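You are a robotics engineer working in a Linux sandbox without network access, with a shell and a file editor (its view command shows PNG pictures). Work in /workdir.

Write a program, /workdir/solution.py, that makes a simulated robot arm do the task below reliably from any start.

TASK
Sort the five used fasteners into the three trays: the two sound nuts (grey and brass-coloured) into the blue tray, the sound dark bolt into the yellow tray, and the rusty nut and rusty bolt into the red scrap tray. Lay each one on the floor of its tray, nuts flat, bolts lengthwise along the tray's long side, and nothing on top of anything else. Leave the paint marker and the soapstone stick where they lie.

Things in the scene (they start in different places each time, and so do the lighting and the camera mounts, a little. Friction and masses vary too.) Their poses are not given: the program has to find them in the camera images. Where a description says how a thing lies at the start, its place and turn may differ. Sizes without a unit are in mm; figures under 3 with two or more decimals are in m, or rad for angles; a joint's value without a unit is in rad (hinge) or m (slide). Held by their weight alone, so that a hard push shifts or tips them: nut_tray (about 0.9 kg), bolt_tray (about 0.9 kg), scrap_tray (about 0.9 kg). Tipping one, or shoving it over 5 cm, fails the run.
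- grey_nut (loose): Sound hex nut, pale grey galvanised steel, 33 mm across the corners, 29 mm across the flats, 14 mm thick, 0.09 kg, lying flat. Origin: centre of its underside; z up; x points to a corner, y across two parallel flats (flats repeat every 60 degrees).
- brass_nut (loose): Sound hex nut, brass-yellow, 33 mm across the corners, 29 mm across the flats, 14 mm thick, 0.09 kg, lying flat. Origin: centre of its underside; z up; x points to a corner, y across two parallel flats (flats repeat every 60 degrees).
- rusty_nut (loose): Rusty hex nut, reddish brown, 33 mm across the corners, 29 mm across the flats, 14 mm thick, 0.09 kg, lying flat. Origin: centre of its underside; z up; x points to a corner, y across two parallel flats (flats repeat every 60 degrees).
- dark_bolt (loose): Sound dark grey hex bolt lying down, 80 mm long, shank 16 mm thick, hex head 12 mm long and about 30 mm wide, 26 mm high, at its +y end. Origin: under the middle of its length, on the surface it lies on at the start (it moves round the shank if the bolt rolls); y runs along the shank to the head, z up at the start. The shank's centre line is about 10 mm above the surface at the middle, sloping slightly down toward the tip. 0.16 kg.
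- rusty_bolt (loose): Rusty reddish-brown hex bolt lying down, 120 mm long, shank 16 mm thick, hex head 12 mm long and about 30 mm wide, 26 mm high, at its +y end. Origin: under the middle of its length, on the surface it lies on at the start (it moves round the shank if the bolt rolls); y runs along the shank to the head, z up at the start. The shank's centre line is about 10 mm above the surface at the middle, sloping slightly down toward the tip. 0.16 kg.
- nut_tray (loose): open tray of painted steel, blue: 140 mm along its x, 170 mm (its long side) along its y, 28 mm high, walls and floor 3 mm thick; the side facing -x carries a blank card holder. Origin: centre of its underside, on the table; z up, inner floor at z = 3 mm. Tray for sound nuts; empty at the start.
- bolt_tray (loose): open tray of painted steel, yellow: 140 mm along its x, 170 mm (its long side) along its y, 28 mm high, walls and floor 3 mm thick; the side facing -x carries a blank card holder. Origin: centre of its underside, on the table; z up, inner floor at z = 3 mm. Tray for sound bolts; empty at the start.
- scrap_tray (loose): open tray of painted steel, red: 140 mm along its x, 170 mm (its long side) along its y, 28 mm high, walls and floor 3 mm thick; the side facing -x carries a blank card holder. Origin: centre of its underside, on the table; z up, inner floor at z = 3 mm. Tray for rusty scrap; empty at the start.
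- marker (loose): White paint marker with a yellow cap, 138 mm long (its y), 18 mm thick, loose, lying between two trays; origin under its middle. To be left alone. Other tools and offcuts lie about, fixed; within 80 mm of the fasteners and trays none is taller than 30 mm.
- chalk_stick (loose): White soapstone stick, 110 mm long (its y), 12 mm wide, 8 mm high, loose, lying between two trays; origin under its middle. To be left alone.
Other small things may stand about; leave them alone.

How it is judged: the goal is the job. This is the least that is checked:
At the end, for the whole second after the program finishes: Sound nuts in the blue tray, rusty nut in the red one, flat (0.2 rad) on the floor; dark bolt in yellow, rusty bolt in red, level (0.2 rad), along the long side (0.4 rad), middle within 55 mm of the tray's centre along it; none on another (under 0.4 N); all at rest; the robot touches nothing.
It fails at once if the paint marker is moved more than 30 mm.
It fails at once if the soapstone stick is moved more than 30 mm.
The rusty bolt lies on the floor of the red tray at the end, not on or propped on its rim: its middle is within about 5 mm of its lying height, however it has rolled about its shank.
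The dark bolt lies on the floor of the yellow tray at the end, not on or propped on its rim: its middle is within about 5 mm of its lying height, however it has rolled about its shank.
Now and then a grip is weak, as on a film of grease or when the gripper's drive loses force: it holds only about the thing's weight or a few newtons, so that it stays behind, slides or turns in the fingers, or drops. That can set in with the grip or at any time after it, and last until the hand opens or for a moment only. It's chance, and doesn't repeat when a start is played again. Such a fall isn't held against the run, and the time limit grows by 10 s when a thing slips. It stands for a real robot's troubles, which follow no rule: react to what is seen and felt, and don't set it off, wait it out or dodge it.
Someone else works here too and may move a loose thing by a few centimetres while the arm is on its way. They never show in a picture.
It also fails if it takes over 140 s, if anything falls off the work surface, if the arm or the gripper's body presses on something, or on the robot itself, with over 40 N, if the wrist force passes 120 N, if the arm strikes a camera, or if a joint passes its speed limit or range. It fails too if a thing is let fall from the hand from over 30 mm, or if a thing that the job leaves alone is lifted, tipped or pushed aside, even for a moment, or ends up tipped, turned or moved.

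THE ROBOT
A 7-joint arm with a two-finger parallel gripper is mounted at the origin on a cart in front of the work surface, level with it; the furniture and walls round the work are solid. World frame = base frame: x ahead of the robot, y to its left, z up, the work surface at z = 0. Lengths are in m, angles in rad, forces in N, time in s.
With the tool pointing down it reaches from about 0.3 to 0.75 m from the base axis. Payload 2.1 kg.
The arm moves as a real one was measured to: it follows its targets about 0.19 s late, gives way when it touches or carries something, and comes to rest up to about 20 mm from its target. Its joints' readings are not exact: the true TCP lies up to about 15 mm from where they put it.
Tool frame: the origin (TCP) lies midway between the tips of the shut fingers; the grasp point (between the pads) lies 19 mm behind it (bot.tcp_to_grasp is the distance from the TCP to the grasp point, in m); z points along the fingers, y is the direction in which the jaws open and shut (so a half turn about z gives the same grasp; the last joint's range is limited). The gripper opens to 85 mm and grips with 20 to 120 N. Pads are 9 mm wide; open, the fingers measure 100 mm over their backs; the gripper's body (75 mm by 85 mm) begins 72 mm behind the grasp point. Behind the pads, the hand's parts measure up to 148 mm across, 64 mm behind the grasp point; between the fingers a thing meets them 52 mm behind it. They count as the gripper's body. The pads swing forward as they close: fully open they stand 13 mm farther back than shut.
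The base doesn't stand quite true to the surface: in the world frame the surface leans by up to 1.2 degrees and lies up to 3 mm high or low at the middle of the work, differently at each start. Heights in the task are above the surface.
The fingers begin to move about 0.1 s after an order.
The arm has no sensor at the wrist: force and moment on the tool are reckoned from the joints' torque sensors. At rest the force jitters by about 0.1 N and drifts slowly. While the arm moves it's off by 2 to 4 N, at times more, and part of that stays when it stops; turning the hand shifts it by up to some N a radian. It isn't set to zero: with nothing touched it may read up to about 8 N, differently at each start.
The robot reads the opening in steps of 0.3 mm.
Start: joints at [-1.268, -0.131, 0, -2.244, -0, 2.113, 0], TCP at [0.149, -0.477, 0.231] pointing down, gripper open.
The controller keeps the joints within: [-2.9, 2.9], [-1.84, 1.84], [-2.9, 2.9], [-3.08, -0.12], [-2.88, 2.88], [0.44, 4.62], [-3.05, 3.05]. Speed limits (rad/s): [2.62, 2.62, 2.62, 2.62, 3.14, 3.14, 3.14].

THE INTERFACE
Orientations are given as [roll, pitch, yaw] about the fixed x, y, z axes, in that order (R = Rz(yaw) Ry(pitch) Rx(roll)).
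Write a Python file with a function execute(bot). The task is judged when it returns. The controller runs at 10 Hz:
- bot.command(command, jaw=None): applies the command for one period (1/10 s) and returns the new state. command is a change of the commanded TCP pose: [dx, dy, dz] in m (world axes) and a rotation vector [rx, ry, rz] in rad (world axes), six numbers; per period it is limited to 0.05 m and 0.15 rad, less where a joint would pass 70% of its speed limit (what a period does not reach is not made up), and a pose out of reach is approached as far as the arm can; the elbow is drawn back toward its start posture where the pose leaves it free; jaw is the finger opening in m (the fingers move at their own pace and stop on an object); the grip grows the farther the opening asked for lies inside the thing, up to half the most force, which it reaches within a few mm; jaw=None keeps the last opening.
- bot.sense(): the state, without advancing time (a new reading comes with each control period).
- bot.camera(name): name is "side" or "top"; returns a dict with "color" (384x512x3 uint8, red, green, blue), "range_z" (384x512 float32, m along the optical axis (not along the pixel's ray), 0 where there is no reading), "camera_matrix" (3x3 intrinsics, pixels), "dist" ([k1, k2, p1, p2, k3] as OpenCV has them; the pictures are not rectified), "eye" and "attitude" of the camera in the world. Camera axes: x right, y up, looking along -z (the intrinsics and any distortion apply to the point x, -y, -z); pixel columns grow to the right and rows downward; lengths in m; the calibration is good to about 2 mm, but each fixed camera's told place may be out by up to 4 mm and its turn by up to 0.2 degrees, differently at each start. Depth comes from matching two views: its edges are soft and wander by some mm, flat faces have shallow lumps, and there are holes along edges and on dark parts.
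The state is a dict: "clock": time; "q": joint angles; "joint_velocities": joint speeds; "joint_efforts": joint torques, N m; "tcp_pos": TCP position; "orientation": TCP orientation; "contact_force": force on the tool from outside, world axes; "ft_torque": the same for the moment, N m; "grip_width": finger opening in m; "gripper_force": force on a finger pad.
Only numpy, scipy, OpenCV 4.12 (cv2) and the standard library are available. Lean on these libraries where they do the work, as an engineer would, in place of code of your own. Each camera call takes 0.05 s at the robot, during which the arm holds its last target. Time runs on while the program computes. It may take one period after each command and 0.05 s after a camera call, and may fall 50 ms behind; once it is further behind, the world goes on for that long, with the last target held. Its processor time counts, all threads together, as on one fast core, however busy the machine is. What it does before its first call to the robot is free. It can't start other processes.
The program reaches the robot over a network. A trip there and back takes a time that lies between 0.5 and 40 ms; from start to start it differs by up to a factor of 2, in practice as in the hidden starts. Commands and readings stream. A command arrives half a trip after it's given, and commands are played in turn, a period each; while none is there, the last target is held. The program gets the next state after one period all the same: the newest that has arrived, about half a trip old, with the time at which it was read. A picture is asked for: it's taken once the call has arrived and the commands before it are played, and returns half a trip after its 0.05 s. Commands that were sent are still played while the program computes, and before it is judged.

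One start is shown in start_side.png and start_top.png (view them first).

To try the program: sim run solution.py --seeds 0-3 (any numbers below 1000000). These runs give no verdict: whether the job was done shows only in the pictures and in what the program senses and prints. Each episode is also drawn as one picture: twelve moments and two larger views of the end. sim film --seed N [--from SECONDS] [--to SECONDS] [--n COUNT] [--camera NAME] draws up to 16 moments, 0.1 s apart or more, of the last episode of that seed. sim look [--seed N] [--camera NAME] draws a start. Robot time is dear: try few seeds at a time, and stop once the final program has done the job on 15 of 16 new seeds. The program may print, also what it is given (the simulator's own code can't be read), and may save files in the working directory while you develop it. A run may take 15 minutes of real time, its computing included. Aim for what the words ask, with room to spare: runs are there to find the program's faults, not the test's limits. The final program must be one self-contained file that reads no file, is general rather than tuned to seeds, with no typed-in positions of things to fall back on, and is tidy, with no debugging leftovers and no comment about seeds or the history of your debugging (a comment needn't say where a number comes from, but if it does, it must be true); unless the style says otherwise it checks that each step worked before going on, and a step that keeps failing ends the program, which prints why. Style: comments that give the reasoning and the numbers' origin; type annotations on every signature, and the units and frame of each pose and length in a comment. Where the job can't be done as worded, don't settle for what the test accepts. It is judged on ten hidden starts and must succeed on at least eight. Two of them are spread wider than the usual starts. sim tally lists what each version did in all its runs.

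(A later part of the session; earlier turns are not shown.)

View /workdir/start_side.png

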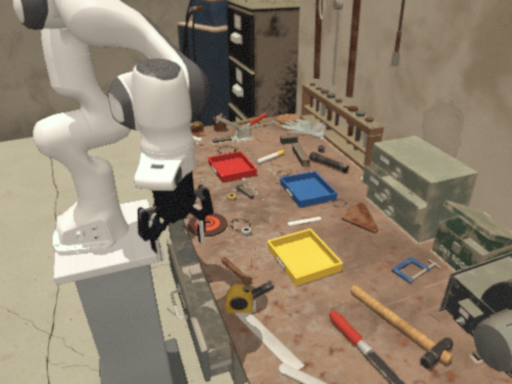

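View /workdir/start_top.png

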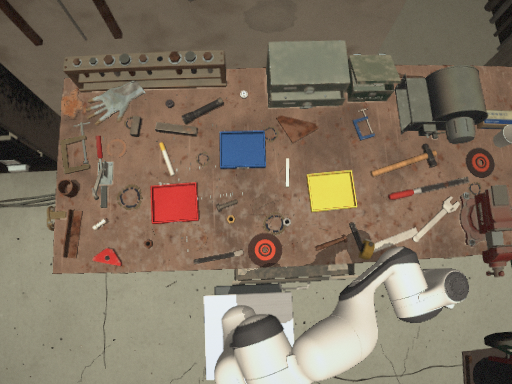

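```bash
cd /workdir && wc -l solution.py && sed -n 1,700p solution.py
```

```bash
cd /workdir && sed -n 700,1400p solution.py
```

```text
1337 solution.py
"""Sort five used fasteners into three trays.

Plan
  1. Fit the bench surface in the top camera's depth and work in its frame from then on.
  2. Show the fingertips to the top camera and touch the surface, to learn where the hand really is.
  3. Repeat: park, survey the bench, move one fastener that is not yet as it should be.
     Each survey also checks the move before it, so a miss or a drop is simply done again.

Frames and units
  Lengths are in m, angles in rad, forces in N, times in s.
  base frame:  the robot's own, in which it reports and takes commands.
  bench frame: the base frame as the top camera sees it, leaned and raised so that the
               surface is z = 0. Every pose is in this frame unless its comment says otherwise.
  A heading or yaw is an angle about z, counted from x.
"""
from __future__ import annotations

from dataclasses import dataclass
from typing import Any, Iterable, Optional

import cv2
import numpy as np
from scipy.optimize import least_squares
from scipy.spatial.transform import Rotation

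Array = np.ndarray
cv2.setNumThreads(1)  # all threads' time is charged, so more of them gain nothing

# ---- Sizes from the task, m ----
TRAY_HALF = np.array([0.070, 0.085])  # outside, along the tray's own x and y
TRAY_HEIGHT = 0.028
TRAY_SHEET = 0.003  # walls and floor
NUT_FLATS, NUT_CORNERS, NUT_HEIGHT = 0.029, 0.033, 0.014
SHANK, SHANK_HEIGHT = 0.016, 0.010  # thickness; height of its centre line
HEAD_LENGTH, HEAD_WIDTH, HEAD_HEIGHT = 0.012, 0.030, 0.026
BOLT_LENGTH = {"rusty_bolt": 0.120, "dark_bolt": 0.080}
NUTS = ("grey_nut", "brass_nut", "rusty_nut")
DESTINATION = {"rusty_bolt": "red", "dark_bolt": "yellow", "rusty_nut": "red",
               "grey_nut": "blue", "brass_nut": "blue"}

# ---- The map: a plan of all the arm can reach, columns along x and rows along y ----
CELL = 0.002  # m; about half a pixel of the top camera
MAP_ORIGIN = np.array([0.20, -0.62])  # m, xy of the first cell
MAP_XY = MAP_ORIGIN + CELL * np.stack(np.meshgrid(np.arange(330), np.arange(620)), -1)
REACH = 0.78  # m from the base axis; by the links' lengths the arm is at full stretch at 0.80
IN_REACH = np.linalg.norm(MAP_XY, axis=-1) < REACH + 0.04
DEPTH_BLUR = 0.005  # m; the top camera's depth smears edges by about this much


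class Failure(Exception):
    """A step that cannot be done or keeps failing; it ends the program."""


# ======================================== Geometry ========================================

def unit(heading: Any) -> Array:
    """Unit xy vector(s) for heading(s) in rad."""
    return np.stack([np.cos(heading), np.sin(heading)], -1)


def turn(heading: float) -> Array:
    """2x2 matrix whose columns are the axes of a frame turned by `heading` (rad)."""
    return np.stack([unit(heading), unit(heading + np.pi / 2)], -1)


def bearing(xy: Array) -> float:
    """Heading (rad) of a vector."""
    return float(np.arctan2(xy[1], xy[0]))


def wrap(angle: Any, period: float = 2 * np.pi) -> Any:
    """The angle (rad) brought within half a period of zero."""
    return (angle + period / 2) % period - period / 2


def at_height(xy: Array, z: float) -> Array:
    """Points xy (m) as 3D points at height z (m)."""
    return np.concatenate([xy, np.full(xy.shape[:-1] + (1,), z)], -1)


def box_distance(local: Array, half: Any) -> Array:
    """Signed distance (m, negative inside) from points to a rectangle centred on their origin."""
    over = np.abs(local) - half
    along, across = over[..., 0], over[..., 1]
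    return (np.hypot(np.maximum(along, 0), np.maximum(across, 0))
            + np.minimum(np.maximum(along, across), 0))


def blur(image: Array, sigma: float) -> Array:
    """Gaussian blur, sigma in the image's cells."""
    return cv2.GaussianBlur(image.astype(np.float32), (0, 0), sigma)


def disc(diameter: float) -> Array:
    """Round structuring element for the map, diameter in m."""
    return cv2.getStructuringElement(cv2.MORPH_ELLIPSE, (int(diameter / CELL) | 1,) * 2)


def read_map(layer: Array, xy: Array) -> Array:
    """Values of a map layer at points xy (m)."""
    cells = ((xy - MAP_ORIGIN) / CELL).astype(np.float32).reshape(1, -1, 2)
    values = cv2.remap(layer, cells, None, cv2.INTER_LINEAR, borderMode=cv2.BORDER_REPLICATE)
    return values.reshape(xy.shape[:-1] + layer.shape[2:])


def window(xy: Array, radius: float) -> tuple[slice, slice]:
    """Index of the map cells in the square that reaches `radius` (m) from xy (m)."""
    col, row = np.round((xy - MAP_ORIGIN) / CELL).astype(int)
    n = int(radius / CELL)
    return slice(max(row - n, 0), max(row + n + 1, 0)), slice(max(col - n, 0), max(col + n + 1, 0))


def distance_to(mask: Array) -> Array:
    """Map layer with the distance (m) to the nearest set cell of `mask`."""
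    return CELL * cv2.distanceTransform((~mask).astype(np.uint8), cv2.DIST_L2, 5)


def peaks(layer: Array, least: float, spacing: int) -> list[tuple[int, int]]:
    """(row, column) of the local maxima above `least`, best first; spacing in cells."""
    top = layer >= cv2.dilate(layer, np.ones((spacing, spacing), np.uint8))
    return sorted(map(tuple, np.argwhere(top & (layer > least))), key=lambda rc: -layer[rc])


# ======================================== Cameras ========================================

@dataclass
class Frame:
    """A rigid change of frame: new = rotation * (old - origin), origin in m in the old frame."""
    rotation: Rotation
    origin: Array

    def apply(self, point: Array) -> Array:
        """The point (m, old frame) in the new frame."""
        return self.rotation.apply(point - self.origin)


class View:
    """The mean of a few pictures from one camera, posed in the given frame."""

    _pixel_rays: dict[bytes, Array] = {}  # per lens: undistorting every pixel is slow

    def __init__(self, shots: list[dict[str, Any]], frame: Frame) -> None:
        first = shots[0]
        self.matrix, self.distortion = first["camera_matrix"], first["dist"]
        self.eye = frame.apply(first["eye"])  # m
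        attitude = frame.rotation * Rotation.from_euler("xyz", first["attitude"])
        self.axes = attitude.as_matrix() * [1, -1, -1]  # OpenCV's camera axes, as columns
        self.color = np.mean([shot["color"] for shot in shots], 0, dtype=np.float32)
        depths = np.array([shot["range_z"] for shot in shots])
        # m along the optical axis, 0 where no picture had a reading
        self.depth = (depths.sum(0) / np.maximum((depths > 0).sum(0), 1)).astype(np.float32)

    def project(self, points: Array) -> Array:
        """Pixels (column, row) of points (m). Both lenses have only k1 distortion."""
        seen = (points - self.eye) @ self.axes
        x, y = seen[..., 0] / seen[..., 2], seen[..., 1] / seen[..., 2]
        bend = 1 + self.distortion[0] * (x * x + y * y)
        return np.stack([x * bend, y * bend], -1) * np.diag(self.matrix)[:2] + self.matrix[:2, 2]

    def rays(self) -> Array:
        """Each pixel's direction, scaled to unit depth."""
        lens = self.matrix.tobytes()
        if lens not in self._pixel_rays:
            rows, cols = self.depth.shape
            pixels = np.stack(np.meshgrid(np.arange(cols), np.arange(rows)), -1).astype(float)
            flat = cv2.undistortPoints(pixels.reshape(-1, 1, 2), self.matrix, self.distortion)
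            self._pixel_rays[lens] = at_height(flat.reshape(rows, cols, 2), 1.0)
        return self._pixel_rays[lens] @ self.axes.T

    def cloud(self) -> Array:
        """Each pixel's point (m); a pixel without depth gives the eye itself."""
        return self.eye + self.rays() * self.depth[..., None]

    def patch(self, point: Array, radius: int) -> tuple[Array, Array]:
        """Raw pixels round a point (m): their colours and their xy (m) at the point's height."""
        col, row = np.round(self.project(point)).astype(int)
        box = np.s_[row - radius:row + radius + 1, col - radius:col + radius + 1]
        rays = self._pixel_rays[self.matrix.tobytes()][box].reshape(-1, 3) @ self.axes.T
        xy = self.eye[:2] + rays[:, :2] * (point[2] - self.eye[2]) / rays[:, 2:]
        return self.color[box].reshape(-1, 3), xy


def find_bench(shots: list[dict[str, Any]]) -> Frame:
    """The change from the top camera's told world frame to the bench frame."""
    points = View(shots, Frame(Rotation.identity(), np.zeros(3))).cloud().reshape(-1, 3)
    x, y, z = points.T
    # Within the arm's reach; a lean of 1.2 degrees keeps the surface within 30 mm of z = 0.
    points = points[(x > 0.3) & (x < 0.75) & (np.abs(y) < 0.5) & (np.abs(z) < 0.03)]
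    if len(points) < 5000:
        raise Failure("the top camera does not see the bench")
    design = at_height(points[:, :2], 1.0)
    bare = np.ones(len(points), bool)
    for tolerance in (0.010, 0.005, 0.004, 0.004):  # m; narrowing drops what lies on the bench
        plane = np.linalg.lstsq(design[bare], points[bare, 2], rcond=None)[0]
        bare = np.abs(design @ plane - points[:, 2]) < tolerance
    return Frame(Rotation.from_rotvec([-plane[1], plane[0], 0.0]), np.array([0, 0, plane[2]]))


# ======================================== Things ========================================

@dataclass
class Tray:
    """A tray's pose on the bench."""
    xy: Array  # m, centre
    yaw: float  # rad, heading of its short side

    def local(self, xy: Array) -> Array:
        """Bench points (m) in the tray's own frame."""
        return (xy - self.xy) @ turn(self.yaw)

    def distance(self, xy: Array) -> Array:
        """Signed distance (m, negative inside) from points (m) to the outside of the walls."""
        return box_distance(self.local(xy), TRAY_HALF)


@dataclass
class Fastener:
    """A nut's or a bolt's pose."""
    name: str
    xy: Array  # m, centre of the nut or middle of the bolt's length
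    heading: float  # rad: toward a bolt's head, a flat nut's corner, or along a standing nut
    standing: bool = False  # a nut that stands on one of its flats

    @property
    def is_bolt(self) -> bool:
        return self.name in BOLT_LENGTH

    def distance(self, xy: Array) -> Array:
        """Signed distance (m, negative inside) from points (m) to its outline seen from above."""
        local = (xy - self.xy) @ turn(self.heading)
        if not self.is_bolt:
            return np.linalg.norm(local, axis=-1) - NUT_CORNERS / 2
        half = BOLT_LENGTH[self.name] / 2
        head = box_distance(local - [half - HEAD_LENGTH / 2, 0], [HEAD_LENGTH / 2, HEAD_WIDTH / 2])
        return np.minimum(box_distance(local, [half, SHANK / 2]), head)

    def outline(self) -> Array:
        """Points (m) round its outline seen from above."""
        if not self.is_bolt:
            return self.xy + NUT_FLATS / 2 * unit(np.linspace(-np.pi, np.pi, 16))
        half = BOLT_LENGTH[self.name] / 2
        side = np.array([(s, SHANK / 2) for s in np.linspace(-half, half - HEAD_LENGTH, 12)]
                        + [(half - HEAD_LENGTH, HEAD_WIDTH / 2), (half, HEAD_WIDTH / 2)])
        return self.xy + np.vstack([side, side * [1, -1]]) @ turn(self.heading).T


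# ======================================== Perception ========================================

def paint_masks(color: Array) -> dict[str, Array]:
    """Where each tray's paint shows. Ratios of channels hold in shadow too.

    In the top camera red/green is about 3.3 on the red paint and under 2 on rust; green/blue
    is about 2.2 on the yellow paint and 1.2 on the bench.
    """
    red, green, blue = np.moveaxis(color + 1, -1, 0)
    return {"blue": blue > 1.25 * red, "red": red > 2.2 * green,
            "yellow": (green > 1.55 * blue) & (green > 0.72 * red)}


def fit_tray(mask: Array, eye: Array, map_height: float) -> Optional[Tray]:
    """The tray that fits the largest patch of a paint, or None if no whole tray shows.

    `mask` is a map layer drawn as if all lay at `map_height` (m), seen from `eye` (m).
    """
    contours = cv2.findContours(mask.astype(np.uint8), cv2.RETR_EXTERNAL, cv2.CHAIN_APPROX_NONE)[0]
    if not contours:
        return None
    contour = max(contours, key=cv2.contourArea)
    if cv2.contourArea(contour) * CELL ** 2 < 0.5 * 4 * TRAY_HALF.prod():
        return None
    centre, size, degrees = cv2.minAreaRect(contour)
    yaw = wrap(np.radians(degrees) + (np.pi / 2 if size[0] > size[1] else 0), np.pi)
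    edge = MAP_ORIGIN + CELL * contour[::2, 0]
    # The outline belongs to the foot on the sides that face the camera, elsewhere to the rim.
    foot, rim = (eye[:2] + (edge - eye[:2]) * (eye[2] - z) / (eye[2] - map_height)
                 for z in (0.0, TRAY_HEIGHT))

    def misfit(pose: Array) -> Array:
        tray = Tray(pose[:2], pose[2])
        return np.minimum(tray.distance(foot), tray.distance(rim))

    fit = least_squares(misfit, np.r_[MAP_ORIGIN + CELL * np.array(centre), yaw],
                        loss="cauchy", f_scale=CELL, x_scale=[1, 1, 10], max_nfev=20)
    return Tray(fit.x[:2], fit.x[2]) if np.mean(np.abs(fit.fun) < 0.004) > 0.5 else None


# How the metals look to the top camera, relative to the bench, which takes out the light's tint
# and strength: log(red/green), log(green/blue), brightness. Means over pictures of the parts.
METALS = {"grey_nut": (-0.17, -0.10, 1.40), "brass_nut": (0.02, 0.27, 1.25),
          "rusty_nut": (0.14, 0.08, 0.75), "dark_bolt": (-0.115, -0.04, 0.88),
          "rusty_bolt": (0.115, 0.075, 0.76)}


def hue(color: Array) -> Array:
    """log(red/green), log(green/blue) of colours: nearly the same in light and in shade."""
    return -np.diff(np.log(color + 1), axis=-1)


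def bolt_relief(local: Array, length: float) -> Array:
    """Height (m) the depth shows for a bolt, at points (m) in its frame (x toward the head)."""
    def span(s: Array, low: float, high: float) -> Array:
        # The logistic curve with this slope is close to a step blurred by DEPTH_BLUR.
        soft = DEPTH_BLUR / 0.85
        return (np.tanh((s - low) / soft) - np.tanh((s - high) / soft)) / 2

    along, across = local[..., 0], local[..., 1]
    neck = length / 2 - HEAD_LENGTH
    shank = span(along, -length / 2, neck) * span(across, -SHANK / 2, SHANK / 2)
    head = span(along, neck, length / 2) * span(across, -HEAD_WIDTH / 2, HEAD_WIDTH / 2)
    return (SHANK_HEIGHT + SHANK / 2) * shank + 0.9 * HEAD_HEIGHT * head  # the head is no full box


def bolt_templates(length: float) -> list[tuple[float, Array, Array]]:
    """(heading in rad, relief in m, mask of what counts) on every second map cell."""
    n = int((length / 2 + 0.028) / (2 * CELL))
    xy = 2 * CELL * np.stack(np.meshgrid(np.arange(-n, n + 1), np.arange(-n, n + 1)), -1)
    templates = []
    for heading in np.arange(0, 2 * np.pi, np.pi / 14):
        local = xy @ turn(heading)
        # The mask takes in bare bench beyond the ends, so that a longer tool fits badly.
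        mask = box_distance(local, [length / 2 + 0.022, 0.020]) < 0
        templates.append((heading, (bolt_relief(local, length) * mask).astype(np.float32),
< truncated lines 324-446 >
...s, rcond=None)[0] - colors).ravel()

        start = min((np.array([0, 0, corner]) for corner in np.radians(np.arange(0, 60, 6))),
                    key=lambda pose: np.linalg.norm(misfit(pose)))
        pose = least_squares(misfit, start, x_scale=[0.001, 0.001, 0.1], max_nfev=8).x
        return Fastener(name, xy + pose[:2], pose[2])

    def find_standing_nuts(self, relief: Array) -> None:
        """A dropped nut may stand on a flat and hide its hole: look for a new lump of its colour."""
        missing = [name for name in NUTS if name not in self.fasteners]
        if not missing:
            return
        found = []
        for cell in peaks(blur(relief, 2) * IN_REACH, 0.009, 15):
            near = window(MAP_XY[cell], 0.026)
            raised = (relief[near] > 0.4 * relief[near].max()) & ~self.paint[near]
            tint = hue(self.color[near]) - hue(self.bench_color)
            for name in missing:
                # Colour gives a sharper outline than depth: take what is more metal than bench.
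                lump = raised & (np.linalg.norm(tint - METALS[name][:2], axis=-1)
                                 < np.linalg.norm(tint, axis=-1))
                # From above it is 33 by 14 mm: 115 cells, spread by 9.5 mm along its length.
                if lump.sum() < 50:
                    continue
                xy = MAP_XY[near][lump]
                spread, axes = np.linalg.eigh(np.cov(xy.T))
                if 1.25 * np.sqrt(spread[0]) < np.sqrt(spread[1]) < 0.012:
                    error = self.color_error(np.median(self.color[near][lump], 0), name, MAP_XY[cell])
                    nut = Fastener(name, xy.mean(0), bearing(axes[:, 1]), standing=True)
                    found.append((error, name, cell, nut))
        taken = set()
        for error, name, cell, nut in sorted(found, key=lambda entry: entry[0]):
            if error < 0.25 and name not in self.fasteners and cell not in taken:
                taken.add(cell)
                self.fasteners[name] = nut

    def find_bolt(self, name: str, relief: Array) -> None:
        """A bolt is a ridge of its length with a head at one end, in its metal's colour."""
        length = BOLT_LENGTH[name]
        coarse = relief[::2, ::2].astype(np.float32)
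        templates = BOLT_TEMPLATES[name]
        # A mask is the same after a half turn, so the energy under it serves two headings.
        energy = [cv2.filter2D(coarse ** 2, -1, mask) for _, _, mask in templates[:len(templates) // 2]]
        # 1 - (squared misfit / the template's own energy): 1 is perfect, 0 is bare bench.
        scores = np.array([(2 * cv2.filter2D(coarse, -1, shape) - flat) / (shape ** 2).sum()
                           for (_, shape, _), flat in zip(templates, energy * 2)])

        def color_error(bolt: Fastener) -> float:
            spine = bolt.xy + np.outer(np.linspace(-0.4, 0.4, 15) * length, unit(bolt.heading))
            return self.color_error(np.median(read_map(self.color, spine), 0), name, bolt.xy)

        guesses = [Fastener(name, MAP_XY[2 * row, 2 * col], templates[scores[:, row, col].argmax()][0])
                   for row, col in peaks(scores.max(0) * IN_REACH[::2, ::2], 0.4, 9)[:20]]
        least = 0.45  # the parts themselves come to under 0.2, more if propped on a rim
        for guess in [guess for guess in guesses if color_error(guess) < 0.25][:4]:
            bolt, score = self.fit_bolt(guess, relief)
            error = 1 - score + color_error(bolt)
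            if error < least:
                least, self.fasteners[name] = error, bolt

    def fit_bolt(self, guess: Fastener, relief: Array) -> tuple[Fastener, float]:
        """Refine a bolt's pose on the relief; also returns the score of the fit (1 is perfect)."""
        length = BOLT_LENGTH[guess.name]
        near = window(guess.xy, length / 2 + 0.03)
        xy, seen = MAP_XY[near][::2, ::2], relief[near][::2, ::2]
        used = box_distance((xy - guess.xy) @ turn(guess.heading), [length / 2 + 0.022, 0.022]) < 0
        xy, seen = xy[used], seen[used]

        def misfit(pose: Array) -> Array:
            return bolt_relief((xy - pose[:2]) @ turn(pose[2]), length) - seen

        fit = min((least_squares(misfit, np.r_[guess.xy, guess.heading + flip],
                                 x_scale=[1, 1, 25], max_nfev=8) for flip in (0, np.pi)),
                  key=lambda result: result.cost)
        score = 1 - (fit.fun ** 2).sum() / ((fit.fun + seen) ** 2).sum()
        return Fastener(guess.name, fit.x[:2], wrap(fit.x[2])), score

    def floor_height(self, xy: Array) -> float:
        """Height (m) of what a thing at xy (m) lies on: the bench or a tray's floor."""
        return TRAY_SHEET * float(read_map(self.wall_distance, xy) < 0)

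    def lift(self, fastener: Fastener) -> float:
        """How much higher (m) the higher end of a fastener shows than if it lay on the floor."""
        floor = self.floor_height(fastener.xy)
        if not fastener.is_bolt:
            top = read_map(self.height, fastener.xy + 0.006 * unit(np.arange(8) * np.pi / 4))
            return float(top.mean() - floor - NUT_HEIGHT)
        length = BOLT_LENGTH[fastener.name]
        along = np.linspace(-0.45, 0.45, 18) * length
        seen = read_map(self.height, fastener.xy + np.outer(along, unit(fastener.heading)))
        excess = seen - floor - bolt_relief(np.outer(along, [1, 0]), length)
        return float(max(excess[:6].mean(), excess[-6:].mean()))

    def white_things(self) -> Array:
        """Map mask of the marker, the soapstone and their like; scribbles are too thin for it."""
        # They show about twice as bright as the bench.
        white = self.color.mean(-1) > 1.4 * self.bench_color.mean()
        white |= paint_masks(self.color)["yellow"]  # the marker's cap
        white &= (self.wall_distance > 0) & ~self.paint & (blur(self.relief, 2) > 0.001)
        self.erase_found(white)
        return cv2.morphologyEx(white.astype(np.uint8), cv2.MORPH_OPEN, disc(0.007)) > 0

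    def raised_things(self) -> Array:
        """Map mask of what stands up from the bench, but for trays and the fasteners found."""
        raised = (blur(self.relief, 1) > 0.007) | (blur(self.height, 2) > 0.009)
        raised &= self.wall_distance > 0.008
        self.erase_found(raised)
        return cv2.morphologyEx(raised.astype(np.uint8), cv2.MORPH_OPEN, disc(0.007)) > 0

    def clutter_heights(self) -> Array:
        """Map layer: the height (m) that a thing must exceed to be more than the clutter seen now."""
        clutter = distance_to(self.raised_things()) < 0.004
        # The depth's edges wander by a cell or two, and its heights by up to 5 mm.
        return np.where(clutter, cv2.dilate(blur(self.height, 1.5), disc(0.008)) + 0.005, -1.0)


def compare(before: View, now: View, xy: Array, radius: float) -> tuple[Array, Array]:
    """Pixel masks for comparing two side views: what both show clearly, and what is near xy (m)."""
    old, new = before.cloud(), now.cloud()
    # Leave out the arm and what it holds, with their soft edges. Holes count as high too.
    high = (np.maximum(old[..., 2], new[..., 2]) > 0.042).astype(np.uint8)
    clear = cv2.dilate(high, np.ones((7, 7), np.uint8)) == 0
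    return clear, clear & (np.linalg.norm(old[..., :2] - xy, axis=-1) < radius)


def things_moved(before: View, now: View, xy: Array, radius: float) -> bool:
    """Whether something on the bench within `radius` of xy (m) moved between two side views."""
    clear, near = compare(before, now, xy, radius)
    deeper = (now.depth - before.depth) * clear
    deeper -= clear * blur(deeper, 6) / np.maximum(blur(clear, 6), 1e-3)  # less the depth's lumps
    deeper = blur(deeper, 1.3) / np.maximum(before.depth, 0.5) ** 2  # noise grows as range squared
    # Shade shifts the hue of the trays' paint a lot, so what is painted in both views is left out.
    old_paint, new_paint = (np.any(list(paint_masks(view.color).values()), 0) for view in (before, now))
    plain = clear & (cv2.dilate((old_paint & new_paint).astype(np.uint8), np.ones((3, 3), np.uint8)) == 0)
    tint = np.linalg.norm(blur((hue(now.color) - hue(before.color)) * plain[..., None], 1), axis=-1)
    # The arm's shadow changes only the hue, and noise only the depth. In recorded views their
    # product is mostly under 1e-4, and over 8e-4 where a fastener has gone.
    return int((np.abs(deeper * tint)[near] > 3e-4).sum()) >= 4


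def tray_moved(before: View, now: View, tray: Tray, paint: str, taken: Fastener) -> bool:
    """Whether the outline of a tray's paint shifted between two side views, but for what was taken."""
    near = compare(before, now, tray.xy, 0.16)[1]
    near[near] = taken.distance(before.cloud()[near][:, :2]) > 0.04  # m: its smear and what it hid
    changed = (paint_masks(before.color)[paint] ^ paint_masks(now.color)[paint]) & near
    changed &= np.linalg.norm(hue(now.color) - hue(before.color), axis=-1) > 0.3  # more than shade does
    # Shade frays the outline by a pixel; a move of centimetres shifts it by two or more.
    return int(cv2.erode(changed.astype(np.uint8), np.ones((2, 2), np.uint8)).sum()) > 5


# ======================================== Calibration ========================================

# The arm's links as modified Denavit-Hartenberg rows (a in m, d in m, alpha in rad): the published
# Franka table. With TOOL_LENGTH (m, last joint to TCP) it gives the TCP that the robot reports.
LINKS = ((0, 0.333, 0), (0, 0, -np.pi / 2), (0, 0.316, np.pi / 2), (0.0825, 0, np.pi / 2),
         (-0.0825, 0.384, -np.pi / 2), (0, 0, np.pi / 2), (0.088, 0, np.pi / 2))
TOOL_LENGTH = 0.29843
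JOINT_SPEEDS = np.array([2.62] * 4 + [3.14] * 3)  # rad/s, the limits


def link_poses(joints: Array) -> Array:
    """Poses (8x4x4, m, base frame) of the seven joints and the TCP, for joint angles in rad."""
    poses = [np.eye(4)]
    for (a, d, alpha), angle in zip(LINKS + ((0, TOOL_LENGTH, 0),), [*joints, 0.0]):
        ca, sa, c, s = np.cos(alpha), np.sin(alpha), np.cos(angle), np.sin(angle)
        poses.append(poses[-1] @ [[c, -s, 0, a], [s * ca, c * ca, -sa, -sa * d],
                                  [s * sa, c * sa, ca, ca * d], [0, 0, 0, 1]])
    return np.array(poses[1:])


def jacobian(joints: Array) -> Array:
    """6x7 map from joint steps (rad) to the TCP's step (m, rad; base frame)."""
    poses = link_poses(joints)
    axes = poses[:7, :3, 2]
    return np.c_[np.cross(axes, poses[7, :3, 3] - poses[:7, :3, 3]), axes].T


class HandEye:
    """Where the hand really is in the bench frame, given the joints' readings.

    Unknown are 7 joint offsets (rad) and the top camera's error in turn (3, rad) and place
    (3, m). They are fitted to sightings of the pads and to touches of the surface.
    """

    # Standard deviations. 7 mrad a joint comes to about 8 mm at the TCP, half the task's bound.
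    # The camera's are about 0.6 of the task's bounds, and more in z for the depth's own error.
    PRIOR = np.r_[[0.007] * 7, [0.002] * 3, 0.0025, 0.0025, 0.005]

    def __init__(self, bench: Frame, view: View, pad_depth: float) -> None:
        self.bench, self.view = bench, view
        self.pad_depth = pad_depth  # m from the TCP back to the middle of the pads
        self.errors = np.zeros(13)
        self.sightings: list[tuple[Array, Array]] = []  # joints (rad), pixel of the pads
        self.touches: list[Array] = []  # joints (rad) with the shut fingertips on the surface

    def pose(self, joints: Array, errors: Optional[Array] = None) -> tuple[Array, Rotation]:
        """The TCP's position (m) and orientation in the bench frame."""
        errors = self.errors if errors is None else errors
        tool = link_poses(joints + errors[:7])[-1]
        skew = Rotation.from_rotvec(errors[7:10])
        position = self.view.eye + skew.apply(self.bench.apply(tool[:3, 3]) - self.view.eye)
        return position + errors[10:], skew * self.bench.rotation * Rotation.from_matrix(tool[:3, :3])

    def pad_pixel(self, joints: Array, errors: Optional[Array] = None) -> Array:
        """Where the top camera should see the middle of the shut pads."""
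        position, orientation = self.pose(joints, errors)
        return self.view.project(position - orientation.apply([0, 0, self.pad_depth]))

    def refit(self) -> float:
        """Fit the errors to all that was seen and felt; returns the worst sighting's misfit (pixels)."""
        def seen(errors: Array) -> Array:
            return np.ravel([self.pad_pixel(joints, errors) - pixel for joints, pixel in self.sightings])

        def misfit(scaled: Array) -> Array:
            errors = scaled * self.PRIOR
            felt = np.array([self.pose(joints, errors)[0][2] for joints in self.touches])
            # A sighting is good to about a third of a pixel, a touch to about 1 mm.
            return np.r_[scaled, seen(errors) / 0.33, felt / 0.001]

        self.errors = self.PRIOR * least_squares(misfit, np.zeros(13), max_nfev=5).x
        return float(np.abs(seen(self.errors)).max())


def find_pads(view: View, expected: Array, paint: Array) -> Optional[Array]:
    """Pixel of the middle of the shut pads, pale grey against a tray's paint (an RGB colour)."""
    corner = np.round(expected).astype(int) - 12  # 12 pixels hold the pads and 15 mm of error
    patch = view.color[corner[1]:corner[1] + 25, corner[0]:corner[0] + 25]
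    # Split each pixel into paint, lit or shaded, and grey.
    grey = patch @ np.linalg.pinv(np.c_[paint, np.ones(3)])[1]
    # The pads must be paler than the black links, the darkest pixels, whose grey rises with glare.
    black = np.median(grey.ravel()[np.argsort(patch.sum(-1), axis=None)[:30]]) + 12
    full = 0.7 * np.sort(grey, axis=None)[-15]  # the seam between the pads still counts as pad
    cover = np.clip((grey - black) / max(full - black, 20), 0, 1).astype(np.float32)
    count, labels, stats, centres = cv2.connectedComponentsWithStats((cover > 0.5).astype(np.uint8))
    # The pads cover about 45 pixels.
    fitting = [i for i in range(1, count)
               if 30 <= stats[i, cv2.CC_STAT_AREA] <= 75 and np.linalg.norm(centres[i] - 12) < 7.5]
    if not fitting:
        return None
    pads = min(fitting, key=lambda i: np.linalg.norm(centres[i] - 12))
    moments = cv2.moments(cover * cv2.dilate((labels == pads).astype(np.uint8), np.ones((3, 3), np.uint8)))
    return corner + np.array([moments["m10"], moments["m01"]]) / moments["m00"]


# ======================================== Motion ========================================

PERIOD = 0.1  # s, the controller's
PAD_GIVE = 0.004  # m; gripped with the full 60 N, a thing reads this much thinner than it is


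@dataclass(frozen=True)
class Pose:
    """A pose of the TCP. The hand points down, is turned by `yaw`, and then leaned."""
    position: Array  # m
    yaw: float  # rad, heading of the tool's x; not wrapped, so it also tells the wrist's turn
    lean: tuple[float, float] = (0.0, 0.0)  # rad, a level rotation vector
```

```text
    lean: tuple[float, float] = (0.0, 0.0)  # rad, a level rotation vector

    def orientation(self) -> Rotation:
        return Rotation.from_rotvec([*self.lean, 0.0]) * Rotation.from_euler("xyz", [np.pi, 0, self.yaw])

    def at(self, z: float) -> Pose:
        """The same pose at height z (m)."""
        return Pose(at_height(self.position[:2], z), self.yaw, self.lean)


def swing(start: Array, end: Array, share: Any, bulge: Array) -> Array:
    """Points (m) along a way that swings round the base; its middle is shifted by `bulge` (m)."""
    share = np.asarray(share)[..., None]
    radius = (1 - share) * np.linalg.norm(start) + share * np.linalg.norm(end)
    heading = (1 - share) * bearing(start) + share * bearing(end)
    return radius * unit(heading[..., 0]) + 4 * share * (1 - share) * bulge


def wrist_yaw(yaw: float, xy: Array, near: float) -> float:
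    """The yaw (rad) or its half turn nearest to `near` that the last joint allows at xy (m)."""
    # The last joint stands at about bearing - yaw; 2.4 rad keeps it well inside its 3.05.
    straight = bearing(xy) + wrap(yaw - bearing(xy), np.pi)
    options = [y for y in (straight - np.pi, straight, straight + np.pi) if abs(y - bearing(xy)) < 2.4]
    return min(options, key=lambda y: abs(y - near))


class Slipped(Exception):
    """What was held has left the fingers."""


class Arm:
    """Moves the hand to poses in the bench frame, closing the loop on the calibrated readings."""

    def __init__(self, bot: Any, hand_eye: HandEye) -> None:
        self.bot, self.hand_eye = bot, hand_eye
        self.state = bot.sense()
        position, orientation = hand_eye.pose(self.state["q"])
        self.goal = Pose(position, orientation.as_euler("xyz")[2])
        # The last four targets sent (m, base frame), oldest first.
        self.sent = [(self.state["tcp_pos"], Rotation.from_euler("xyz", self.state["orientation"]))] * 4
        # How far the arm stays short of its target through friction and load (m, rad; base frame).
        self.shortfall = np.zeros(6)
        self.jaw: Optional[float] = None  # m, the opening asked for
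        self.holding = False  # while set, every step checks that the thing is still there

    @property
    def position(self) -> Array:
        """The TCP as it is now, m."""
        return self.hand_eye.pose(self.state["q"])[0]

    @property
    def width(self) -> float:
        """The opening as it is now, m."""
        return self.state["grip_width"]

    @property
    def grip_is_firm(self) -> bool:
        """Whether the pads press with at least half of the 60 N that shutting them asks for."""
        return self.state["gripper_force"] > 30

    def step(self, goal: Pose, learn: Any = 0.0) -> None:
        """Aim at `goal` for one period. `learn` is the share of the shortfall taken in, per axis."""
        position, orientation = self.hand_eye.pose(self.state["q"])
        to_base = Rotation.from_euler("xyz", self.state["orientation"]) * orientation.inv()
        target = (self.state["tcp_pos"] + to_base.apply(goal.position - position) + self.shortfall[:3],
                  Rotation.from_rotvec(self.shortfall[3:]) * to_base * goal.orientation())
        last = self.sent[-1]
        change = np.r_[target[0] - last[0], (target[1] * last[1].inv()).as_rotvec()]
        self.state = self.bot.command(change, self.jaw)
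        self.sent, self.goal = self.sent[1:] + [target], goal
        # A reading answers to the target of about 2.3 periods before (measured on slow ramps).
        reached = Rotation.from_euler("xyz", self.state["orientation"])
        short = sum(weight * np.r_[p - self.state["tcp_pos"], (r * reached.inv()).as_rotvec()]
                    for weight, (p, r) in zip((0.3, 0.7), self.sent))
        self.shortfall += learn * (short - self.shortfall)
        if self.holding and self.width < 0.004:  # a held shank, the thinnest thing, reads 12 mm
            self.holding = False
            raise Slipped

    def wait(self, periods: int, learn: Any = 0.0) -> None:
        """Hold the goal."""
        for _ in range(periods):
            self.step(self.goal, learn)

    def joint_demand(self, goal: Pose) -> float:
        """The fastest joint's speed for a step to `goal`; 1 is 55% of its limit (70% is clipped)."""
        change = np.r_[goal.position - self.goal.position,
                       (goal.orientation() * self.goal.orientation().inv()).as_rotvec()]
        joints = self.state["q"] + 0.25 * self.state["joint_velocities"]  # the target's, past the lag
        steps = np.linalg.pinv(jacobian(joints)) @ change
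        return float(np.max(np.abs(steps) / (0.55 * JOINT_SPEEDS * PERIOD)))

    def move(self, goal: Pose, speed: float = 0.5, bulge: Array = np.zeros(2)) -> None:
        """Go to `goal` through free space, at up to `speed` (m/s), easing in and out."""
        start = self.goal
        a, b = start.position[:2], goal.position[:2]
        way = swing(a, b, np.linspace(0, 1, 12), bulge)
        length = np.hypot(np.linalg.norm(np.diff(way, axis=0), axis=1).sum(),
                          goal.position[2] - start.position[2])
        twist = goal.yaw - start.yaw
        lean = np.subtract(goal.lean, start.lean)
        # The controller drops what it clips, so the peak rates stay under its 0.5 m/s and 1.5 rad/s.
        seconds = np.pi / 2 * max(length / (0.92 * speed), np.linalg.norm([*lean, twist]) / 1.35)
        stride = 1 / (int(seconds / PERIOD) + 2)

        def on_the_way(progress: float) -> Pose:
            share = (1 - np.cos(np.pi * min(progress, 1))) / 2
            # A long swing climbs early and comes down late, to stay high over the taller tools.
            climb = goal.position[2] - start.position[2]
            z = start.position[2] + share * climb + share * (1 - share) * abs(climb) * (length > 0.15)
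            return Pose(at_height(swing(a, b, share, bulge), z), start.yaw + share * twist,
                        tuple(start.lean + share * lean))

        force = self.state["contact_force"]
        progress = 0.0
        while progress < 1 - 1e-6:
            progress += stride / np.clip(self.joint_demand(on_the_way(progress + stride)), 1, 4)
            self.step(on_the_way(progress))
            # Turning the hand shifts the reading by up to about 15 N; 25 N is a collision.
            if np.linalg.norm(self.state["contact_force"] - force) > 25:
                self.step(Pose(self.position + [0, 0, 0.01], self.goal.yaw, self.goal.lean))
                raise Failure(f"the hand ran into something at {self.position.round(3)}")

    def settle(self, tolerance: float, periods: int = 12) -> None:
        """Wait until the TCP is within `tolerance` (m) of the goal in xy and the hand stands true."""
        self.wait(2)  # the lag; until it has passed, the shortfall is no measure of friction
        for _ in range(periods):
            self.step(self.goal, 0.5)
            position, orientation = self.hand_eye.pose(self.state["q"])
            skew = (orientation * self.goal.orientation().inv()).magnitude()
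            if np.linalg.norm((position - self.goal.position)[:2]) < tolerance and skew < 0.03:
                return

    def lower(self, height: float, slow_from: float) -> bool:
        """Go straight down to `height` (m), creeping below `slow_from` (m).

        Stops early and returns True if the hand is held up.
        """
        learn = np.array([0.4, 0.4, 0.2, 0.3, 0.3, 0.3])
        forces = [self.state["contact_force"][2]] * 6
        waited = 0
        while waited < 3 or (waited < 10 and self.position[2] > height + 0.001):
            z = self.goal.position[2]
            waited += z <= height
            # 0.1 m/s, easing to 0.03 m/s, at which the lag makes a touch of about 15 N.
            self.step(self.goal.at(max(z - np.clip(0.4 * (z - slow_from), 0.003, 0.010), height)), learn)
            forces.append(self.state["contact_force"][2])
            # The force on the tool strays by up to 4 N on the way. Empty pads read 0 until they touch.
            push = forces[-1] - np.median(forces[:-2][-10:])
            if (push > 6) if self.holding else (push > 10 or self.state["gripper_force"] > 1):
                self.goal = self.goal.at(self.position[2])
                return True
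        return False

    def press_level(self, height: float) -> None:
        """Press a held bolt that stands on one end until the TCP is down at `height` (m).

        With the grip eased, the pads are a hinge. A steep bolt does not slide, but pushes the
        hand away from its foot; giving way to that push tips it until it does.
        """
        home, along = self.goal.position[:2], unit(self.goal.yaw)
        self.goal = self.goal.at(self.position[2] + 0.006)  # off the floor, to zero the force
        self.wait(4)
        unloaded = self.state["contact_force"]
        self.jaw = SHANK - 0.001  # about 10 N
        z, shift = self.goal.position[2], 0.0  # m: the goal's height, and its shift along the bolt
        heights = [np.inf] * 15
        for _ in range(60):
            left = self.position[2] - height
            heights.append(left)
            stalled = heights[-15] - left < 0.001 and left < 0.032  # level, but lower in the pads
            if (left < 0.003 or stalled) and abs(shift) < 0.003:
                break
            force = self.state["contact_force"] - unloaded
            z -= np.clip(0.0004 * (12 - force[2]), -0.002, 0.003)  # toward 12 N, at up to 0.03 m/s
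            if left > 0.032:
                shift += np.clip(0.0015 * force[:2] @ along, -0.004, 0.004) * (force[2] > 5)
            else:
                shift -= np.clip(shift, -0.004, 0.004)  # shallow enough to slide back into place
            shift = np.clip(shift, -0.04, 0.04)
            self.step(Pose(at_height(home + shift * along, z), self.goal.yaw))
        self.goal = self.goal.at(self.position[2])
        self.jaw = 0.0

    def set_jaw(self, opening: float) -> None:
        """Order an opening (m) and wait until the fingers have stopped."""
        self.jaw = opening
        self.wait(2)  # they start 0.1 s late
        for _ in range(12):
            before = self.width
            self.wait(1)
            if abs(self.width - before) < 0.0005:
                return


# ======================================== Planning ========================================

FINGER_HALF = np.array([0.0055, 0.006])  # m, along the tool's x and y: a pad with the link behind it
CENTRE_OF_MASS = 0.008  # m from a bolt's middle toward its head, from the volumes of head and shank


@dataclass
class Grasp:
    """Where the fingers go down."""
    xy: Array  # m, the TCP
    yaw: float  # rad, heading of the tool's x; the jaws move across it
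    opening: float  # m
    clearance: float = 0.0  # m, from the fingers to the nearest other thing

    def fingers(self) -> Array:
        """Points (m) on the outlines of both fingers."""
        outer = self.opening / 2 + 2 * FINGER_HALF[1]
        local = [(x * FINGER_HALF[0], y * across) for x in (-1, 1) for y in (-1, 1)
                 for across in (outer, outer - FINGER_HALF[1], self.opening / 2)]
        return self.xy + np.array(local) @ turn(self.yaw).T


class Planner:
    """Chooses grasps, places and ways on one survey."""

    def __init__(self, survey: Survey) -> None:
        self.survey = survey
        self.to_white = distance_to(survey.white_things())  # m, to what must be left alone
        # Those get 4 mm more room than the fixed tools, since a mere brush moves them.
        self.to_things = np.minimum(distance_to(survey.raised_things()), self.to_white - 0.004)
        height = blur(survey.height, 2)
        self.to_hazard = distance_to((height < -0.015) | (height > 0.05))  # m, to an edge or a tall tool

    def clearance(self, xy: Array, ignore: str) -> float:
        """Least distance (m) from points (m) to anything but the named fastener."""
        distances = [read_map(self.to_things, xy)]
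        distances += [np.abs(tray.distance(xy) + TRAY_SHEET / 2) - TRAY_SHEET / 2
                      for tray in self.survey.trays.values()]
        distances += [other.distance(xy) for other in self.survey.fasteners.values() if other.name != ignore]
        return float(np.min(distances))

    def complaint(self, name: str) -> Optional[str]:
        """Why the named fastener is not yet as the job wants it, or None if it is."""
        fastener, tray = self.survey.fasteners.get(name), self.survey.trays[DESTINATION[name]]
        if fastener is None:
            return "is not to be seen"
        if tray.distance(fastener.xy) > 0:
            return "is not in its tray"
        if fastener.standing:
            return "stands on edge"
        outline = fastener.outline()
        # The rim lifts an end by over 20 mm; the depth's lumps come to about 6 mm.
        if tray.distance(outline).max() > 0.002 or self.survey.lift(fastener) > 0.010:
            return "is propped up"
        others = [other for other in self.survey.fasteners.values() if other is not fastener]
        if any(other.distance(outline).min() < 0 for other in others):
            return "lies on or under another"
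        # The task allows 0.4 rad and 55 mm; the rest is room for errors of sight.
        if fastener.is_bolt and (abs(wrap(fastener.heading - tray.yaw - np.pi / 2, np.pi)) > 0.27
                                 or abs(tray.local(fastener.xy)[1]) > 0.045):
            return "does not lie along its tray"
        return None

    def grasp(self, fastener: Fastener) -> Grasp:
        """The grasp with room for the fingers that is nearest to the ideal one."""
        options = []  # (grasp, its distance from the ideal, priced in m of clearance)
        if fastener.is_bolt:
            # Held at its centre of mass, a bolt is least likely to turn in the fingers.
            half = BOLT_LENGTH[fastener.name] / 2
            for along in np.arange(-half + 0.012, half - HEAD_LENGTH - 0.009, 0.004):
                xy = fastener.xy + along * unit(fastener.heading)
                for spare in (0.028, 0.020, 0.014):  # m of opening beyond the thing's width
                    options.append((Grasp(xy, fastener.heading, SHANK + spare),
                                    0.3 * abs(along - CENTRE_OF_MASS) + 0.4 * (0.028 - spare)))
        else:
            # Across two flats; 10 degrees off, the pads still bear on them.
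            for corner in np.radians([0, 60, 120]):
                for skew in np.radians([0, -10, 10]):
                    yaw = fastener.heading + corner + skew
                    for spare in (0.024, 0.018, 0.012):
                        options.append((Grasp(fastener.xy, yaw, NUT_FLATS + spare),
                                        0.02 * abs(skew) + 0.4 * (0.024 - spare)))

        def merit(option: tuple[Grasp, float]) -> float:
            # 10 mm covers the errors of sight and hand; more only settles a tie.
            grasp, penalty = option
            return min(grasp.clearance, 0.010) + 0.02 * min(grasp.clearance, 0.04) - penalty
< truncated lines 283-345 >
...           steps, way = np.linalg.norm(np.diff(way, axis=0), axis=1), way[1:]
            # A bolt reaches 70 mm from the fingers, and may roll a little on landing.
            harm = sum(np.clip(1 - read_map(layer, way) / 0.09, 0, 1) ** 2
                       for layer in (self.to_white, self.to_hazard))
            awkward = sum(tray.distance(way) < 0.02 for tray in others)  # hard to fetch from there
            radius = np.linalg.norm(way, axis=1)
            strained = (radius > REACH - 0.02) | (radius < 0.33)
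            return float(steps @ (1 + 20 * harm + 3 * awkward + 50 * strained))

        shifts = np.arange(-0.16, 0.17, 0.04)
        return min((np.array([x, y]) for x in shifts for y in shifts), key=cost)


# ======================================== The job ========================================

HOVER = 0.075  # m, TCP height for travel and looking: well over the 30 mm things in the way
BOLT_HOVER = 0.10  # m; a bolt that turns in the fingers hangs 60 mm below them and still clears
GRIP_HEIGHT = 0.0025  # m, TCP over the floor for a grip: low, but by more than the height's error
MOST_TRIES = 5  # per fastener
TIME_LIMIT, TIME_PER_SLIP = 140.0, 10.0  # s, from the task


def showing_pose(tray: Tray, eye: Array, side: float) -> Pose:
    """A pose in which a camera at `eye` (m) sees the pads in front of a tray's floor.

    The fingers point down and to the left (side +1) or to the right (side -1).
    """
    floor = at_height(tray.xy, 0.0)
    sight = (eye - floor) / np.linalg.norm(eye - floor)
    # The hand leans sideways only; outward it would take the wrist near its singular pose.
    axis = side * unit(bearing(tray.xy))
    leans = [Rotation.from_rotvec([*(angle * axis), 0.0]) for angle in np.arange(0.2, 1.0, 0.02)]
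    # 0.75 rad off the line of sight, the wrist does not hide the pads.
    lean = min(leans, key=lambda option: abs(option.apply([0, 0, 1]) @ sight - np.cos(0.75)))
    # With the tool's x toward the camera, or away from it, the pads show side by side.
    sideways = bearing(tray.xy) - np.pi / 2
    yaw = sideways + wrap(bearing(lean.inv().apply(sight)) - sideways, np.pi)
    return Pose(floor + 0.1 * sight + lean.apply([0, 0, -0.015]), yaw, tuple(lean.as_rotvec()[:2]))


class Retry(Exception):
    """This try did not work; survey again."""


class Job:
    """The whole task, from calibration to the last check."""

    def __init__(self, bot: Any) -> None:
        self.bot = bot
        shots = [bot.camera("top") for _ in range(4)]
        self.bench = find_bench(shots)
        self.survey = Survey(View(shots, self.bench))
        self.planner = Planner(self.survey)
        self.side_view: View  # taken with each survey, to notice changes by
        self.alarm: Optional[Array] = None  # m, where the side camera last told of a moved thing
        self.clutter: Optional[Array] = None  # heights (m) of what is known to be no fastener
        self.hand_eye = HandEye(self.bench, self.survey.view, bot.tcp_to_grasp)
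        self.arm = Arm(bot, self.hand_eye)
        self.deadline = TIME_LIMIT  # s

    # ---- Looking ----

    def look(self, camera: str, count: int) -> View:
        """The mean of `count` pictures; each has about 4 mm of depth noise of its own."""
        return View([self.bot.camera(camera) for _ in range(count)], self.bench)

    def take_survey(self) -> None:
        """Look at the bench with both cameras."""
        self.side_view = self.look("side", 2)
        self.survey = Survey(self.look("top", 4))
        self.survey.find_fasteners(self.clutter)
        if self.clutter is None and len(self.survey.fasteners) == len(DESTINATION):
            self.clutter = self.survey.clutter_heights()
        self.planner = Planner(self.survey)

    def require_trays(self, paints: Iterable[str]) -> None:
        """Make sure that the survey shows the trays with these paints."""
        for paint in paints:
            if paint not in self.survey.trays:
                raise Failure(f"the {paint} tray is not to be seen")

    def rise(self, height: float = HOVER) -> None:
        """Go straight up to `height` (m) if the hand is lower."""
        if self.arm.goal.position[2] < height - 0.001:
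            self.arm.move(self.arm.goal.at(height), 0.25)

    def park(self, side: float) -> None:
        """Swing the empty hand beside the base (side +1 left, -1 right), out of the cameras' way."""
        self.rise()
        heading = 1.3 if side > 0 else -1.5  # farther on the right, where the side camera is
        yaw = np.clip(self.arm.goal.yaw, heading - 1.3, heading + 1.3)
        self.arm.move(Pose(at_height(0.45 * unit(heading), 0.23), yaw))
        self.arm.wait(1)

    # ---- Calibrating ----

    def show_pads(self, tray: Tray, side: float) -> None:
        """Add a sighting of the shut pads, with a tray's paint as the backdrop."""
        arm = self.arm
        arm.move(showing_pose(tray, self.survey.view.eye, side))
        arm.settle(0.01)
        arm.wait(3)  # until it is still
        view = self.look("top", 1)
        arm.wait(1)  # the reading that comes now is about as old as the picture
        pixel = find_pads(view, self.hand_eye.pad_pixel(arm.state["q"]), self.survey.paint_color(tray))
        if pixel is not None:
            self.hand_eye.sightings.append((arm.state["q"], pixel))

    def touch_surface(self) -> None:
        """Add a touch of the bare bench with the shut fingertips."""
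        arm, spot = self.arm, self.planner.open_spot()
        arm.move(Pose(at_height(spot, HOVER), bearing(spot) - np.pi / 2))
        arm.wait(2)
        # Until now the height may be out by the arm's 15 mm and the camera's 4 mm.
        if not arm.lower(-0.025, 0.018):
            raise Failure("the fingertips did not meet the surface where the camera shows it")
        self.hand_eye.touches.append(arm.state["q"])
        self.rise()

    def calibrate(self) -> None:
        """Learn the hand's errors on one sweep from right to left."""
        self.require_trays(DESTINATION.values())
        right, middle, left = sorted(self.survey.trays.values(), key=lambda tray: tray.xy[1])
        self.arm.jaw = 0.0
        self.show_pads(right, +1)
        self.show_pads(middle, +1)
        self.touch_surface()
        self.show_pads(left, -1)  # leaning both ways tells the wrist's errors from the others
        if len(self.hand_eye.sightings) < 2:
            raise Failure("the top camera did not find the fingertips")
        if self.hand_eye.refit() > 1.5:
            raise Failure("the sightings of the fingertips do not agree with each other")

    # ---- Handling ----

    def approach(self, fastener: Fastener, xy: Array, yaw: float) -> None:
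        """Hover over xy (m) at `yaw` (rad), and check that all round the fastener is as surveyed."""
        self.arm.move(Pose(at_height(xy, HOVER), yaw))
        self.arm.settle(0.004)
        if self.alarm is not None and np.linalg.norm(fastener.xy - self.alarm) < 0.004:
            return  # a survey has since shown it where it was, so the side camera misleads here
        # The arm now hides it from the top camera, but the side camera sees under the hand.
        radius = 0.075 if fastener.is_bolt else 0.055  # m: the thing and the room for the fingers
        if things_moved(self.side_view, self.look("side", 2), fastener.xy, radius):
            self.alarm = fastener.xy
            raise Retry("something was moved while the arm was on its way")

    def pick(self, fastener: Fastener, grasp: Grasp) -> None:
        """Take hold of a fastener."""
        arm = self.arm
        if read_map(self.planner.to_white, grasp.fingers()).min() < 0.001:
            raise Retry("the fingers would touch what is to be left alone")
        arm.jaw = grasp.opening
        self.approach(fastener, grasp.xy, grasp.yaw)
        height = self.survey.floor_height(grasp.xy) + GRIP_HEIGHT
        # Stopping short of the floor keeps the hand in place: backing off from a touch reverses
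        # the joints' friction, which shifts it by about 5 mm.
        if arm.lower(height, height + 0.004):
            if arm.position[2] > height + max(self.survey.lift(fastener), 0) + 0.002:
                raise Retry("a finger came down on something")
        thinnest, thickest = (SHANK, SHANK) if fastener.is_bolt else (NUT_FLATS, NUT_CORNERS)
        arm.set_jaw(0.0)
        width = arm.width
        # A weak grip lacks the pads' give, so it reads the full thickness.
        fits = thinnest - PAD_GIVE - 0.003 < width < thickest + 0.001
        if not (fits and arm.grip_is_firm):
            arm.set_jaw(grasp.opening)
            raise Retry("the grip is weak" if fits else f"the fingers stopped at {1000 * width:.0f} mm")
        arm.holding = True

    def put_down(self, fastener: Fastener, place: Grasp) -> bool:
        """Lower what is held onto the floor below and let go; False if something keeps it up."""
        arm = self.arm
        height = self.survey.floor_height(place.xy) + GRIP_HEIGHT  # m, the TCP as the thing lands
        if not arm.lower(height - 0.02, height + 0.01):
            return False
        if fastener.is_bolt and arm.position[2] > height + 0.010:
            arm.press_level(height)
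        # A thing that slid or turned in the fingers lands up to 18 mm early; on a rim it is 25 mm.
        if arm.position[2] > height + 0.018:
            return False
        arm.holding = False
        arm.set_jaw(place.opening)
        return True

    def carry(self, xy: Array, yaw: float, height: float, planner: Planner) -> None:
        """Take what is held to xy (m) and `yaw` (rad) at `height` (m), by the planner's safest way."""
        self.rise(height)
        bulge = planner.carry_bulge(self.arm.goal.position[:2], xy)
        self.arm.move(Pose(at_height(xy, height), yaw), 0.35, bulge)
        self.arm.settle(0.005)

    def transfer(self, fastener: Fastener, grasp: Grasp) -> None:
        """Move one fastener to its tray."""
        paint = DESTINATION[fastener.name]
        tray = self.survey.trays[paint]
        hover = BOLT_HOVER if fastener.is_bolt else HOVER
        ways = self.planner  # from the parked survey, in which the arm hid nothing
        place = self.planner.place(fastener, grasp, tray)
        self.pick(fastener, grasp)
        self.rise(hover)
        if not self.arm.grip_is_firm and self.put_down(fastener, grasp):
            raise Retry("the grip weakened, so it was laid down again")
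        watch_tray = True
        for _ in range(3):
            self.carry(place.xy, place.yaw, hover, ways)
            moved = watch_tray and tray_moved(self.side_view, self.look("side", 2), tray, paint, fastener)
            if not moved and self.put_down(fastener, place):
                return
            # Look again from aside. The loaded hand stays over the bench, in case it loses its hold.
            heading = bearing(place.xy) - np.copysign(0.65, place.xy[1])
            self.carry(0.45 * unit(heading), np.clip(place.yaw, heading - 2.4, heading + 2.4), hover, ways)
            self.take_survey()
            self.require_trays([paint])
            # If the tray stands where it did, the side camera has nothing more to tell.
            watch_tray = np.linalg.norm(self.survey.trays[paint].xy - tray.xy) > 0.005
            tray = self.survey.trays[paint]
            place = self.planner.place(fastener, grasp, tray)
        raise Failure(f"{fastener.name} cannot be laid on the floor of the {paint} tray")

    def topple(self, nut: Fastener) -> None:
        """Push a standing nut over, so that it lies flat."""
        arm = self.arm
        start, end = self.planner.push(nut)
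        arm.jaw = 0.0
        self.approach(nut, start, wrist_yaw(bearing(end - start), start, bearing(start)))
        # Pushed at 22 of its 29 mm, it tips rather than slides if the friction is over 7/22.
        height = self.survey.floor_height(nut.xy) + 0.022
        if arm.lower(height, height + 0.004):
            raise Retry("the fingers came down on something")
        arm.move(Pose(at_height(end, height), arm.goal.yaw), 0.08)
        arm.settle(0.003, 5)

    # ---- The whole ----

    def attend_to(self, names: list[str], tries: dict[str, int]) -> None:
        """Make one try on the first of the named fasteners that is easy to get at."""
        def difficulty(name: str) -> tuple[bool, bool]:
            # What is hemmed in or keeps failing waits: moving the others may make room for it.
            return tries[name] >= 3, grasps[name].clearance < 0.004

        grasps = {name: self.planner.grasp(self.survey.fasteners[name]) for name in names}
        fastener = self.survey.fasteners[min(names, key=difficulty)]
        tries[fastener.name] += 1
        try:
            if fastener.standing:
                self.topple(fastener)
            else:
                self.transfer(fastener, grasps[fastener.name])
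        except Slipped:
            self.deadline += TIME_PER_SLIP
            print(f"{fastener.name}: it slipped from the fingers")
        except Retry as reason:
            print(f"{fastener.name}: {reason}")

    def run(self) -> None:
        """Do the job; raises Failure if it cannot be done."""
        self.calibrate()
        tries = dict.fromkeys(DESTINATION, 0)
        side, idle_surveys = 1.0, 0
        while True:
            self.park(side)
            self.take_survey()
            self.require_trays(DESTINATION.values())
            complaints = {name: why for name in DESTINATION if (why := self.planner.complaint(name))}
            if not complaints:
                return
            names = [name for name in complaints
                     if name in self.survey.fasteners and tries[name] < MOST_TRIES]
            if names:
                following = self.survey.fasteners[names[:2][-1]].xy
                self.attend_to(names, tries)
                # Parking, surveying and coming to rest take up to 7 s.
                if self.arm.state["clock"] > self.deadline - 7:
                    self.rise()
                    raise Failure("time is up, and the last move could not be checked")
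                # Park on the side that is more on the way to what probably comes next.
                side = 1.0 if bearing(self.arm.goal.position) + bearing(following) > -0.2 else -1.0
            elif idle_surveys < 2:
                # What is missing may be hidden by the parked arm or by its shadow.
                side, idle_surveys = -side, idle_surveys + 1
            else:
                raise Failure("; ".join(f"{name} {why} after {tries[name]} tries"
                                        for name, why in complaints.items()))


def execute(bot: Any) -> None:
    """Sort the fasteners; print why if that cannot be done."""
    try:
        Job(bot).run()
    except Failure as reason:
        print(f"Stopped: {reason}")
    else:
        print("All five fasteners lie in their trays.")
```

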